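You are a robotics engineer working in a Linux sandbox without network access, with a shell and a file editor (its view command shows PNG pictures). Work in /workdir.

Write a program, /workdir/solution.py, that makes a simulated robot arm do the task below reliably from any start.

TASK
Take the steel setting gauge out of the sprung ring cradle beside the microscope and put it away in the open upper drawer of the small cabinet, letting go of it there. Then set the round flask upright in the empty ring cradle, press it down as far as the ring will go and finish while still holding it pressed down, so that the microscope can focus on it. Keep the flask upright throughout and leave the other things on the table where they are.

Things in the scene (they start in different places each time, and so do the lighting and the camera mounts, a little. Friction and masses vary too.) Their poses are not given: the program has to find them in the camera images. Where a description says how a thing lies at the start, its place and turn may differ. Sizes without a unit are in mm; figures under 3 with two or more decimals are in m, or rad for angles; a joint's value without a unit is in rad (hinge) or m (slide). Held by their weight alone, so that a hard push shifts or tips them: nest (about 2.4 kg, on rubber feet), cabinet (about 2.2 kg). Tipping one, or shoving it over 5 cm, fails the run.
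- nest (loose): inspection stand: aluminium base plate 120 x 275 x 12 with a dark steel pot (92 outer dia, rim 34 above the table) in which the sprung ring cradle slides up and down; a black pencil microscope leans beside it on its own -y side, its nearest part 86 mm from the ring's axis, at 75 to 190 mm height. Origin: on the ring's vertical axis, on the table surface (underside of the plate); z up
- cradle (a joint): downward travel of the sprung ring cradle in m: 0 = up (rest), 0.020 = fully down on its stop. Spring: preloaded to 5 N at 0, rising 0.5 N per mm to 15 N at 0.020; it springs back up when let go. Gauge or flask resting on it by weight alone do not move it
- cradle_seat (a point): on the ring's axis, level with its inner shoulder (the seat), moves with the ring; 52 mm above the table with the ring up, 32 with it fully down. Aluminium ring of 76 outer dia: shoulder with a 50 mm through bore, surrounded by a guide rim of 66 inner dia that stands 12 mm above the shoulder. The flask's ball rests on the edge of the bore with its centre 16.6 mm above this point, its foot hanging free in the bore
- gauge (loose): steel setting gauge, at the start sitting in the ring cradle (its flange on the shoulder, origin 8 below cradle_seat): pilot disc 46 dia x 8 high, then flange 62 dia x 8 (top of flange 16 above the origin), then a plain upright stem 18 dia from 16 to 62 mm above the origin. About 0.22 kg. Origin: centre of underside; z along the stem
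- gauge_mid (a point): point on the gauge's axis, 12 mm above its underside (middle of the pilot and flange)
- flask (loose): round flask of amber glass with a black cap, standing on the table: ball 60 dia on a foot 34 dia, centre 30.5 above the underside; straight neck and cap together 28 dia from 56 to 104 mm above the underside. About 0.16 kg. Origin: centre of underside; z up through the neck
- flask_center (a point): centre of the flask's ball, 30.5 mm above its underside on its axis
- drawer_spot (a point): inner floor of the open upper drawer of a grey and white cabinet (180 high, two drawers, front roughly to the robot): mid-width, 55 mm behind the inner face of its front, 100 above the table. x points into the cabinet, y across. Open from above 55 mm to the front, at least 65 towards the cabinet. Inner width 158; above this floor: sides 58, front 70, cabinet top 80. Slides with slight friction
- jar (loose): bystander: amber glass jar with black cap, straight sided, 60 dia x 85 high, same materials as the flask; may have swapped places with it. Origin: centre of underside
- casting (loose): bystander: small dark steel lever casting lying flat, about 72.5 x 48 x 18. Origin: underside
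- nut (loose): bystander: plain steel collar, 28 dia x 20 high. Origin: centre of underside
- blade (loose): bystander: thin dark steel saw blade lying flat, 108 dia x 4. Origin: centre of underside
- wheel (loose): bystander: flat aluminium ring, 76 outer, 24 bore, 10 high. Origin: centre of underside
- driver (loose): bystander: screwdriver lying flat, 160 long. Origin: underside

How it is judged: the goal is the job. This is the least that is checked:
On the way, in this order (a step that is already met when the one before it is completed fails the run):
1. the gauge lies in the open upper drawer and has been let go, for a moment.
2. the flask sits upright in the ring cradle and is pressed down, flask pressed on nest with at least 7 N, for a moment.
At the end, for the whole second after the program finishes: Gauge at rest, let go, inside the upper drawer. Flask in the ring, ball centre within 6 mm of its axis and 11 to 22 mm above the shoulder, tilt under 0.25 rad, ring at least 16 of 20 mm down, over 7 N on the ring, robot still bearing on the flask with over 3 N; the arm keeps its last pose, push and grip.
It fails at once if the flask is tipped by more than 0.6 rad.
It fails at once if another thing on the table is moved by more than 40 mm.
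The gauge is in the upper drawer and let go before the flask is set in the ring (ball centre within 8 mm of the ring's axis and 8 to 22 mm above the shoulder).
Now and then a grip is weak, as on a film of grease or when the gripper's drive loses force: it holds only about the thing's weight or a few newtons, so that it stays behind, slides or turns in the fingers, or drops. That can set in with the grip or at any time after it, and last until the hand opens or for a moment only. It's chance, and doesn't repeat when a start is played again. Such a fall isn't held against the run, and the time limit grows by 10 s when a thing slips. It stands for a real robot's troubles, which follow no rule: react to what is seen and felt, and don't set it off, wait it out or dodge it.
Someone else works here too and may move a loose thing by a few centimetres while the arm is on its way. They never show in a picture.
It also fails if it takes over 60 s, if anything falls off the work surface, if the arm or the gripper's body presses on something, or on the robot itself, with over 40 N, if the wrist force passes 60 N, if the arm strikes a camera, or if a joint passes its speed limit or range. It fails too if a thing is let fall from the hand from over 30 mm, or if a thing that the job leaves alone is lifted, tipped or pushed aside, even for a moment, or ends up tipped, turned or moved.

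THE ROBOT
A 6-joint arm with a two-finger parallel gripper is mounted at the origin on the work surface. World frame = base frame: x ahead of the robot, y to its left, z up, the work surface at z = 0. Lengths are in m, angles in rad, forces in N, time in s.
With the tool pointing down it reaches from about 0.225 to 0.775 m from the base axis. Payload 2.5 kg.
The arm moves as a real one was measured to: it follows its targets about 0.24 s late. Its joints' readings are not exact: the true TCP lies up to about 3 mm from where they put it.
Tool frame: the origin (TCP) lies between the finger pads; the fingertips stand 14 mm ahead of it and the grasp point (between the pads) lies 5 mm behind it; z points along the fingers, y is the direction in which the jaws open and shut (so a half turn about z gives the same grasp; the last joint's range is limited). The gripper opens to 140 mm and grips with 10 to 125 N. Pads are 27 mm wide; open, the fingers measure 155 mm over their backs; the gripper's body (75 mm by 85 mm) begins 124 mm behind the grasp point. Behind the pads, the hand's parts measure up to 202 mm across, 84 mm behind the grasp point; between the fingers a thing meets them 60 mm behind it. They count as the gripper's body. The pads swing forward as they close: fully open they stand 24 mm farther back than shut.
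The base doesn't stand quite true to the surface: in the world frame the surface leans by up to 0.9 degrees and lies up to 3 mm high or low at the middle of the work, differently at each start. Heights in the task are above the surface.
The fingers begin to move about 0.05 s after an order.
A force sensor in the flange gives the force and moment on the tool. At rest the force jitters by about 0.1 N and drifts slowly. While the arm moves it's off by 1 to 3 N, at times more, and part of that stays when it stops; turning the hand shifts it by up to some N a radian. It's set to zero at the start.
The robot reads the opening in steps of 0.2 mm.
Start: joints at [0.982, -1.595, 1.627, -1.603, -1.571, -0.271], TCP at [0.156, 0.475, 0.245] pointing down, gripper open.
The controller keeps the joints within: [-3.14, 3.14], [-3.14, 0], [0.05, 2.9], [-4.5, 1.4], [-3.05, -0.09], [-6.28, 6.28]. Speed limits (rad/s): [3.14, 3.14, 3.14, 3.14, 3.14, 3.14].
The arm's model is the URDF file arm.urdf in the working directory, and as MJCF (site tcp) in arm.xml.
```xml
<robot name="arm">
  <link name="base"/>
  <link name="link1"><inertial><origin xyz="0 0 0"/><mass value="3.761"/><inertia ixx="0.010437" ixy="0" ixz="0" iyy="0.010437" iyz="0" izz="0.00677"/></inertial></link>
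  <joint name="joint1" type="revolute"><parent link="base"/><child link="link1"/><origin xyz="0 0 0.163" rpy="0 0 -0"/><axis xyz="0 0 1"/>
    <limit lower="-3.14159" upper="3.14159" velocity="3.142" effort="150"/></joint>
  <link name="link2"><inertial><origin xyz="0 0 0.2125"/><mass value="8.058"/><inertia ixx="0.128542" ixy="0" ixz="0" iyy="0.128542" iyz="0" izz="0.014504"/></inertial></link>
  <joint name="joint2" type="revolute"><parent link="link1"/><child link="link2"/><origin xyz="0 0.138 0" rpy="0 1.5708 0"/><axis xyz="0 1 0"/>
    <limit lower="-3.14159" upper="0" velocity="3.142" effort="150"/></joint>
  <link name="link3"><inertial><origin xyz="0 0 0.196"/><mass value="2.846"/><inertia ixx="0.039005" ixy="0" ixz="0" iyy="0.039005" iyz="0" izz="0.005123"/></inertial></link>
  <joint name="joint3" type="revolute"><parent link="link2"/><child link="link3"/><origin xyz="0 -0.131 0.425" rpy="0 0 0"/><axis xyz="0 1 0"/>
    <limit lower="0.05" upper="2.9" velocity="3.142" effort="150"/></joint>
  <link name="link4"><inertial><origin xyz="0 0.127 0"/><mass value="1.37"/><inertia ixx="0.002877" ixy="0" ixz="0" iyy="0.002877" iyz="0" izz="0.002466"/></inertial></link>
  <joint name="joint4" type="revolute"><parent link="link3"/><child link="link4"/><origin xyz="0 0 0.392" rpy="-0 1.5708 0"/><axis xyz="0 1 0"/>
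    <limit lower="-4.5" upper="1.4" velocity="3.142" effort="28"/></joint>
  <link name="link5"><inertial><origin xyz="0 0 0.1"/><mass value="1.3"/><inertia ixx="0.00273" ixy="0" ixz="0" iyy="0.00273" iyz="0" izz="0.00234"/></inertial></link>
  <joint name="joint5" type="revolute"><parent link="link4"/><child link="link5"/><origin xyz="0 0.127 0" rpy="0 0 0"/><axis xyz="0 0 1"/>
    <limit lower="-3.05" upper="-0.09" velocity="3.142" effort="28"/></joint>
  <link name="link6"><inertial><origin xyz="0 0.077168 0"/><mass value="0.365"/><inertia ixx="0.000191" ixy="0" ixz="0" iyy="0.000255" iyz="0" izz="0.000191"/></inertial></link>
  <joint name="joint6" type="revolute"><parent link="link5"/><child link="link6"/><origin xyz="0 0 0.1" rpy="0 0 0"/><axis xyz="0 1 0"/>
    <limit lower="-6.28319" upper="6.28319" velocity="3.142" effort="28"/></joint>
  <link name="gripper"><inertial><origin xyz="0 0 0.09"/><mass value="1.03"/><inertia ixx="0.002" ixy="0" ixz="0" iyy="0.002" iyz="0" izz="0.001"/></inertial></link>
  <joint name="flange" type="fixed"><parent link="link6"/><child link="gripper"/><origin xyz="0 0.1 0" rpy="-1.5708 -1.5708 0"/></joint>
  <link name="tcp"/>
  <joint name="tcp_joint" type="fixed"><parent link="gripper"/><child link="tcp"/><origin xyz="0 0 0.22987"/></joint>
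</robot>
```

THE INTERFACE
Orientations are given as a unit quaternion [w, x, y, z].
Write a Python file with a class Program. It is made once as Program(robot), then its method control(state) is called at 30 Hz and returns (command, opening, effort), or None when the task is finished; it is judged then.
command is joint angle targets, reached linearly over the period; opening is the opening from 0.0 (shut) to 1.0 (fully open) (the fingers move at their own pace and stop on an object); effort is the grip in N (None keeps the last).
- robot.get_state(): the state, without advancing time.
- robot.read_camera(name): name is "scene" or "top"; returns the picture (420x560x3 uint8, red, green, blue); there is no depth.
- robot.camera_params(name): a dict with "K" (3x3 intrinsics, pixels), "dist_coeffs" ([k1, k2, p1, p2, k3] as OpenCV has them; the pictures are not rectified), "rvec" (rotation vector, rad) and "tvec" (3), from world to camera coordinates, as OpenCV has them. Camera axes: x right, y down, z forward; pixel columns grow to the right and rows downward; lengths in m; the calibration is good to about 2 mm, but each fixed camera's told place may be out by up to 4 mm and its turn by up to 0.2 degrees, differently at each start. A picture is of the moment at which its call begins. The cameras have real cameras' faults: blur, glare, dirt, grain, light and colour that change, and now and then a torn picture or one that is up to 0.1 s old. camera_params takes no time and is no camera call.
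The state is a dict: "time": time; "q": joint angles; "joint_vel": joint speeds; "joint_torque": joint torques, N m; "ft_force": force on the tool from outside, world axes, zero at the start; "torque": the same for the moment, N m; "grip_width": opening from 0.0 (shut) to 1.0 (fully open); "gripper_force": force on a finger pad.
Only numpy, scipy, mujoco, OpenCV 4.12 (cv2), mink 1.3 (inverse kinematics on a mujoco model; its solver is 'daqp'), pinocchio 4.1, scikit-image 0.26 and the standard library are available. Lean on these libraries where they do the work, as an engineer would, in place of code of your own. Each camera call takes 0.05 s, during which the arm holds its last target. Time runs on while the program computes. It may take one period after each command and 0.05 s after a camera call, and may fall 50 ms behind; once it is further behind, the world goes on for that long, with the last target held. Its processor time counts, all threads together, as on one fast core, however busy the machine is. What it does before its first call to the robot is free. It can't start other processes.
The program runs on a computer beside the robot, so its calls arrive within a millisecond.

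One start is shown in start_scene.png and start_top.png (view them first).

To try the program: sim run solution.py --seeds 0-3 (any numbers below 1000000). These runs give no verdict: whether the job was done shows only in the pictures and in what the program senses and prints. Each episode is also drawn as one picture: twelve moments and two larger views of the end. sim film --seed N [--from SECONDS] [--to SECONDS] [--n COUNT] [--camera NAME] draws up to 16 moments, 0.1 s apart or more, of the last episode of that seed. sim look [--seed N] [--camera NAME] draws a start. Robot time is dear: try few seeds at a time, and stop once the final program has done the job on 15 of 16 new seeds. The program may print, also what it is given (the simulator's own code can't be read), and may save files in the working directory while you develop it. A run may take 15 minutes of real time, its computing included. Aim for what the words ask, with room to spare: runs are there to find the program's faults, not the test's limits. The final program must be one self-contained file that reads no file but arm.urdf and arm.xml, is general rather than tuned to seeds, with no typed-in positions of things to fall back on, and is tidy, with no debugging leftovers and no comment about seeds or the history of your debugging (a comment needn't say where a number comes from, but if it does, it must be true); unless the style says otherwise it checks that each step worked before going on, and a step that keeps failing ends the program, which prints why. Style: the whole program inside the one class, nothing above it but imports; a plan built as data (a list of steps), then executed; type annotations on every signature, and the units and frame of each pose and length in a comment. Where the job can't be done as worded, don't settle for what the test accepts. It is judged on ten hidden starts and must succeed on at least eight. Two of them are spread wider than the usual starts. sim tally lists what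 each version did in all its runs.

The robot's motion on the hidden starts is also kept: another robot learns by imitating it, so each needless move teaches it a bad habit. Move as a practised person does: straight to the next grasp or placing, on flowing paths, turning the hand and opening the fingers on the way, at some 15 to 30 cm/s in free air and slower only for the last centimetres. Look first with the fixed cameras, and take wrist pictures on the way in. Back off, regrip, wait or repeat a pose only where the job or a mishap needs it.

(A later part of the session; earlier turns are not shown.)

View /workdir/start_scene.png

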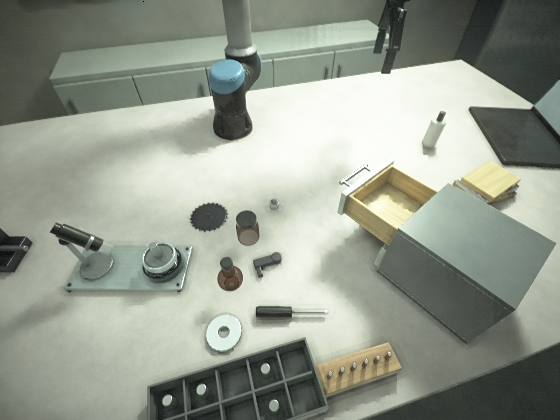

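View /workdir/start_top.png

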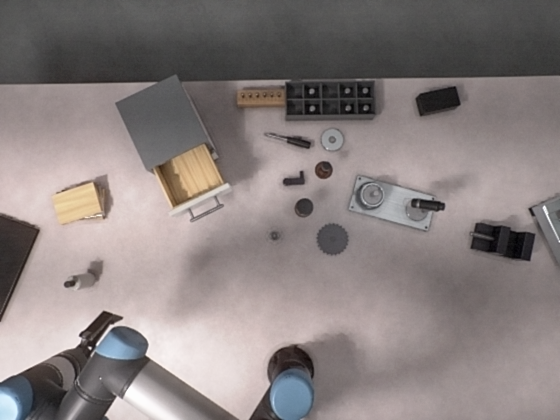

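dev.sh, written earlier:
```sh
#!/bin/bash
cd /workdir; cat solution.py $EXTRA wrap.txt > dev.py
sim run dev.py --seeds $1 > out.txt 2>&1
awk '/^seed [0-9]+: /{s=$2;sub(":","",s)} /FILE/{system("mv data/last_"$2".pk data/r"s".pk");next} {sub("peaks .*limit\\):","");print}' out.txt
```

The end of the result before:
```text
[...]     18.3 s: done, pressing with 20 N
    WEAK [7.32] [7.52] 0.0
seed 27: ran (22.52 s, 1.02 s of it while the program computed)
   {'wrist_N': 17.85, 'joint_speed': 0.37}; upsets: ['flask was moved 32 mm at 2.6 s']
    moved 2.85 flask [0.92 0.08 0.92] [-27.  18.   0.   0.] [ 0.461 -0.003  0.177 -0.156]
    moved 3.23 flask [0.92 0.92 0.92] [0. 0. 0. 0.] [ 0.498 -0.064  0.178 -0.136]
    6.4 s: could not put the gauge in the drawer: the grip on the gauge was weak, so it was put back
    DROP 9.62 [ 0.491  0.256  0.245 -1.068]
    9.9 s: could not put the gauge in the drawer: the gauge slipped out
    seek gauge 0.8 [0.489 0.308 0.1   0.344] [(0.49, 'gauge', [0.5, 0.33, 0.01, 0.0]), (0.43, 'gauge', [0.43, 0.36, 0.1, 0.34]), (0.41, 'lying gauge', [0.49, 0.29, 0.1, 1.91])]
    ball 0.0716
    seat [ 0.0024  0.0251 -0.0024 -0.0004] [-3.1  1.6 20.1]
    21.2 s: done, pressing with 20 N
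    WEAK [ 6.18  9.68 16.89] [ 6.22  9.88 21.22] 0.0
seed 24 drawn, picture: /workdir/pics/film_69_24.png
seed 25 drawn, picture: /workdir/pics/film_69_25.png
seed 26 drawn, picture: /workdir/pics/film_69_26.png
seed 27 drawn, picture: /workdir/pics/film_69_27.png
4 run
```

```bash
cd /workdir; mkdir -p drops; for s in 24 25 26 27; do cp data/r$s.pk drops/ 2>/dev/null; done; ls drops; cat > sd.py <<'E'
import pickle,cv2,numpy as np,sys
rows=[]
for s in sys.argv[1:]:
    d=pickle.load(open(f'drops/r{s}.pk','rb'));P=d['pics'];tops=[i for i,p in enumerate(P) if p[1]=='top']
    i=tops[2];a=P[i][2][70:300,120:440];b=P[i+2][2][120:350,120:440];c=P[0][2][70:300,120:440]
    rows.append(cv2.resize(np.hstack([c,a,b]),None,fx=2,fy=2,interpolation=cv2.INTER_CUBIC))
cv2.imwrite('pics/a.png',np.vstack(rows)[...,::-1])
E
python sd.py 25 26 27
```

View /workdir/pics/a.png

View /workdir/pics/film_69_24.png

```text
r25.pk
r26.pk
r27.pk
```

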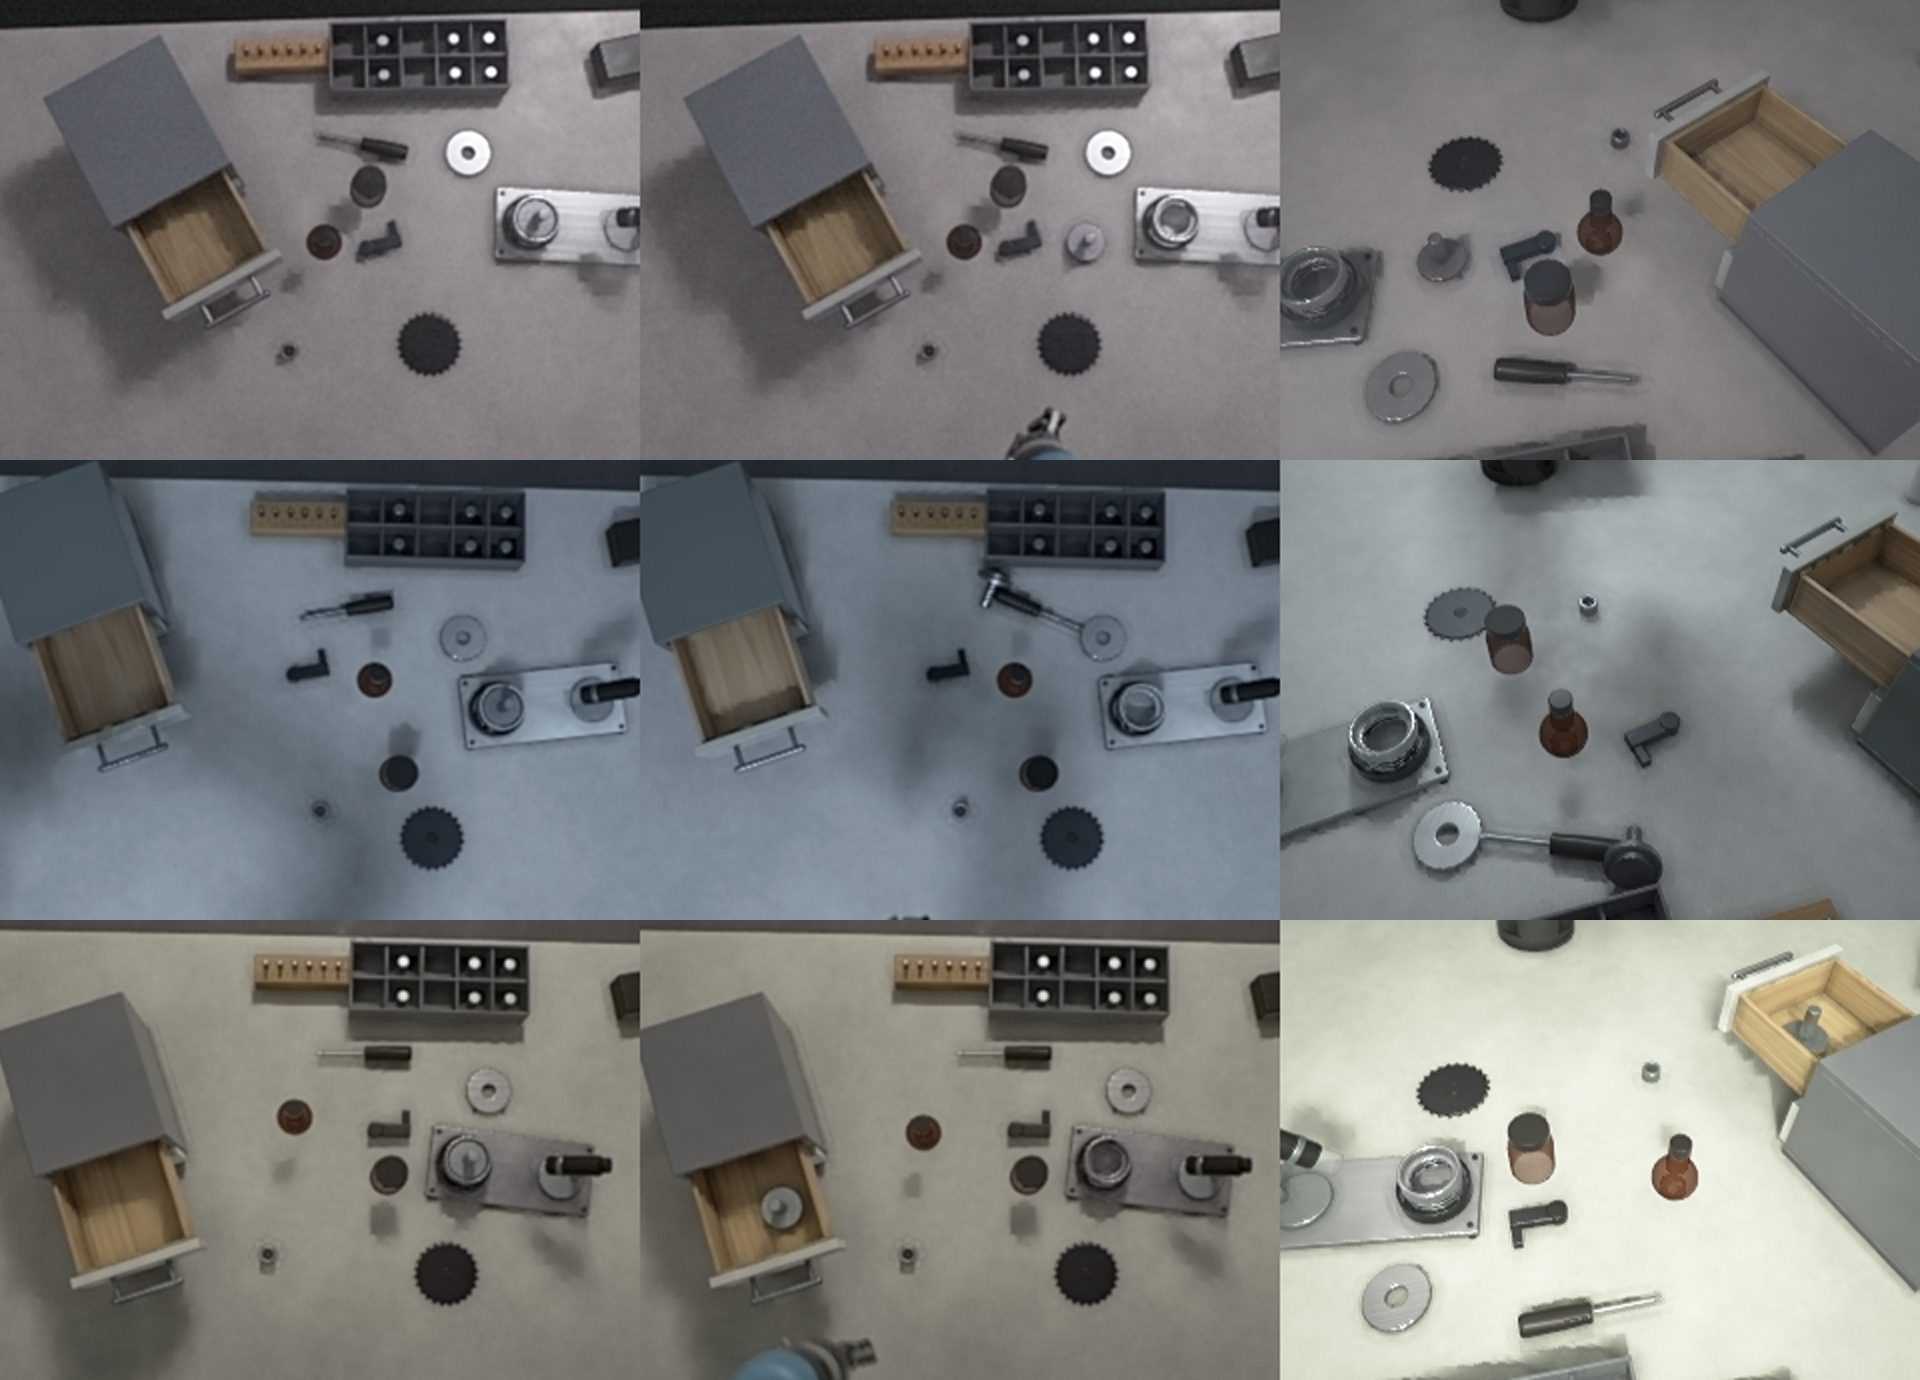

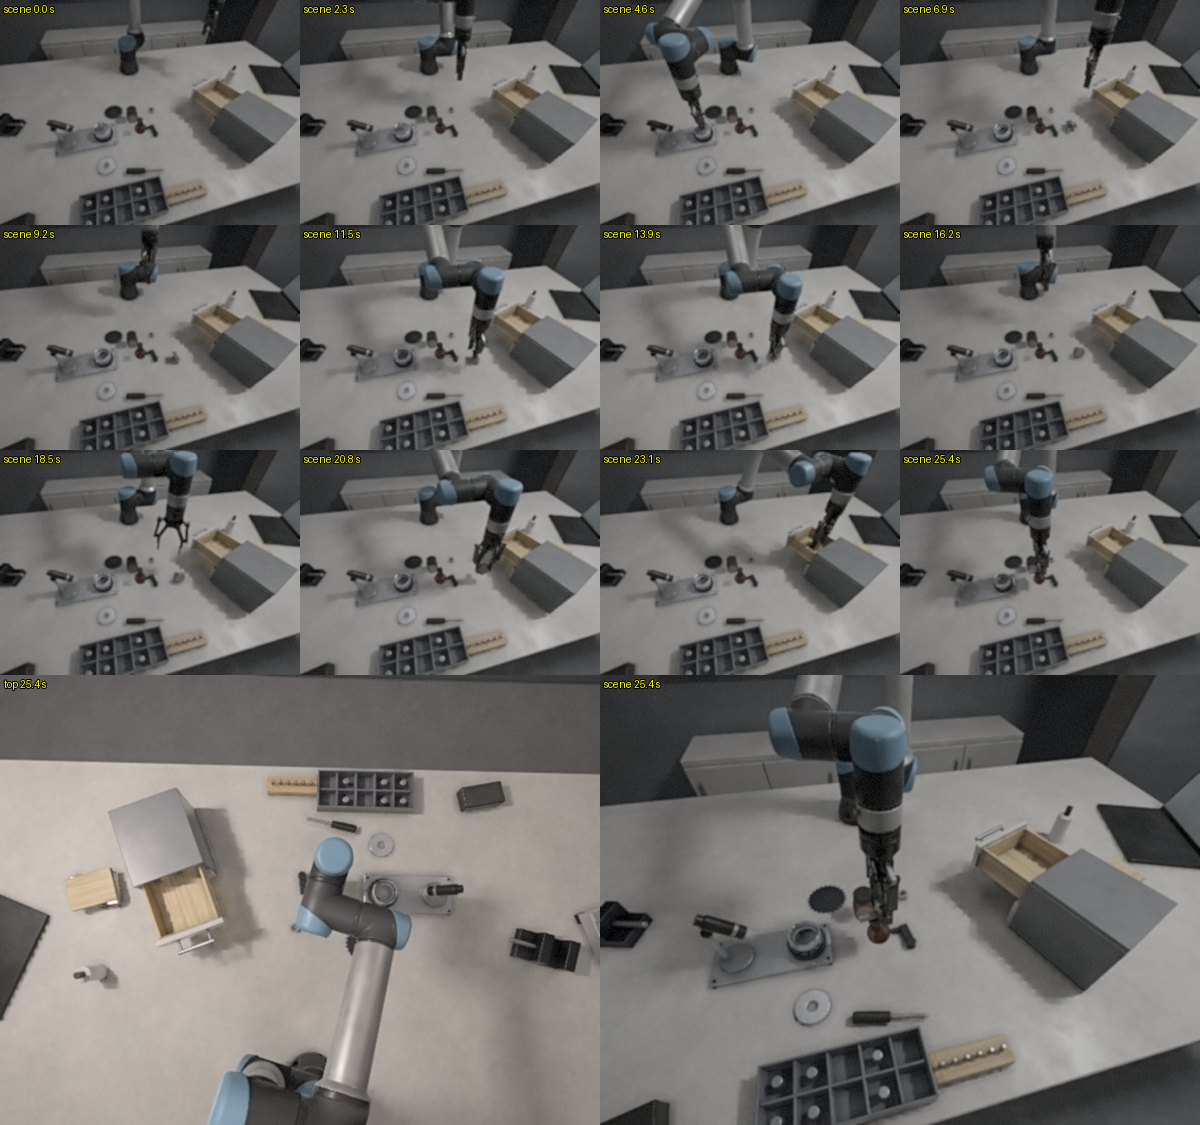

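```bash
cd /workdir; cat drop.txt > drop2.txt; cat >> drop2.txt <<'E'
    def _seek_gauge(s):
        yield from s._look_afresh()
        raise SystemError('stop')
E
EXTRA=drop2.txt ./dev.sh 28-37 | grep -e DROP -e "^seed.*:" | cut -c1-200; for s in $(seq 28 37); do cp data/r$s.pk drops/; done
cat > sd.py <<'E'
import pickle,cv2,numpy as np,sys
rows=[]
for s in sys.argv[1:]:
    d=pickle.load(open(f'drops/r{s}.pk','rb'));P=d['pics'];tops=[i for i,p in enumerate(P) if p[1]=='top']
    if len(tops)<3: print('none',s);continue
    i=tops[2];a=P[i][2][70:300,120:440];b=P[i+2][2][120:350,120:440]
    im=np.hstack([a,b]).copy();cv2.putText(im,s,(5,20),0,.6,(255,0,0));rows.append(cv2.resize(im,None,fx=1.5,fy=1.5,interpolation=cv2.INTER_CUBIC))
if len(rows)%2: rows.append(rows[0]*0)
cv2.imwrite('pics/a.png',np.vstack([np.hstack(rows[i:i+2]) for i in range(0,len(rows),2)])[...,::-1])
E
python sd.py $(seq 28 37)
```

View /workdir/pics/a.png

```text
seed 28: ran (11.21 s, 0.53 s of it while the program computed)
    DROP 7.28 [ 0.572  0.216  0.243 -1.036]
seed 29: ran (11.19 s, 0.56 s of it while the program computed)
    DROP 7.38 [ 0.542  0.093  0.245 -0.946]
seed 30: ran (10.78 s, 0.55 s of it while the program computed)
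    DROP 7.13 [ 0.533  0.053  0.219 -0.646]
seed 31: ran (10.71 s, 0.54 s of it while the program computed)
    DROP 6.91 [ 0.562 -0.17   0.175 -0.312]
seed 32: ran (8.82 s, 0.53 s of it while the program computed)
    DROP 5.31 [ 0.47  -0.089  0.164 -0.269]
seed 33: ran (12.92 s, 0.56 s of it while the program computed)
    DROP 9.13 [ 0.548  0.02   0.225 -0.765]
seed 34: ran (9.87 s, 0.53 s of it while the program computed)
    DROP 6.2 [ 0.534 -0.067  0.191 -0.297]
seed 35: ran (10.87 s, 0.61 s of it while the program computed)
    DROP 7.29 [ 0.494 -0.126  0.204 -0.259]
seed 36: ran (10.37 s, 0.5 s of it while the program computed)
    DROP 7.16 [ 0.506  0.034  0.245 -0.931]
seed 37: ran (10.22 s, 0.56 s of it while the program computed)
    DROP 6.4 [ 0.588 -0.075  0.206 -0.327]
seed 28 drawn, picture: /workdir/pics/film_79_28.png
seed 29 drawn, picture: /workdir/pics/film_79_29.png
seed 30 drawn, picture: /workdir/pics/film_79_30.png
seed 31 drawn, picture: /workdir/pics/film_79_31.png
seed 32 drawn, picture: /workdir/pics/film_79_32.png
seed 33 drawn, picture: /workdir/pics/film_79_33.png
seed 34 drawn, picture: /workdir/pics/film_79_34.png
seed 35 drawn, picture: /workdir/pics/film_79_35.png
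seed 36 drawn, picture: /workdir/pics/film_79_36.png
seed 37 drawn, picture: /workdir/pics/film_79_37.png
```

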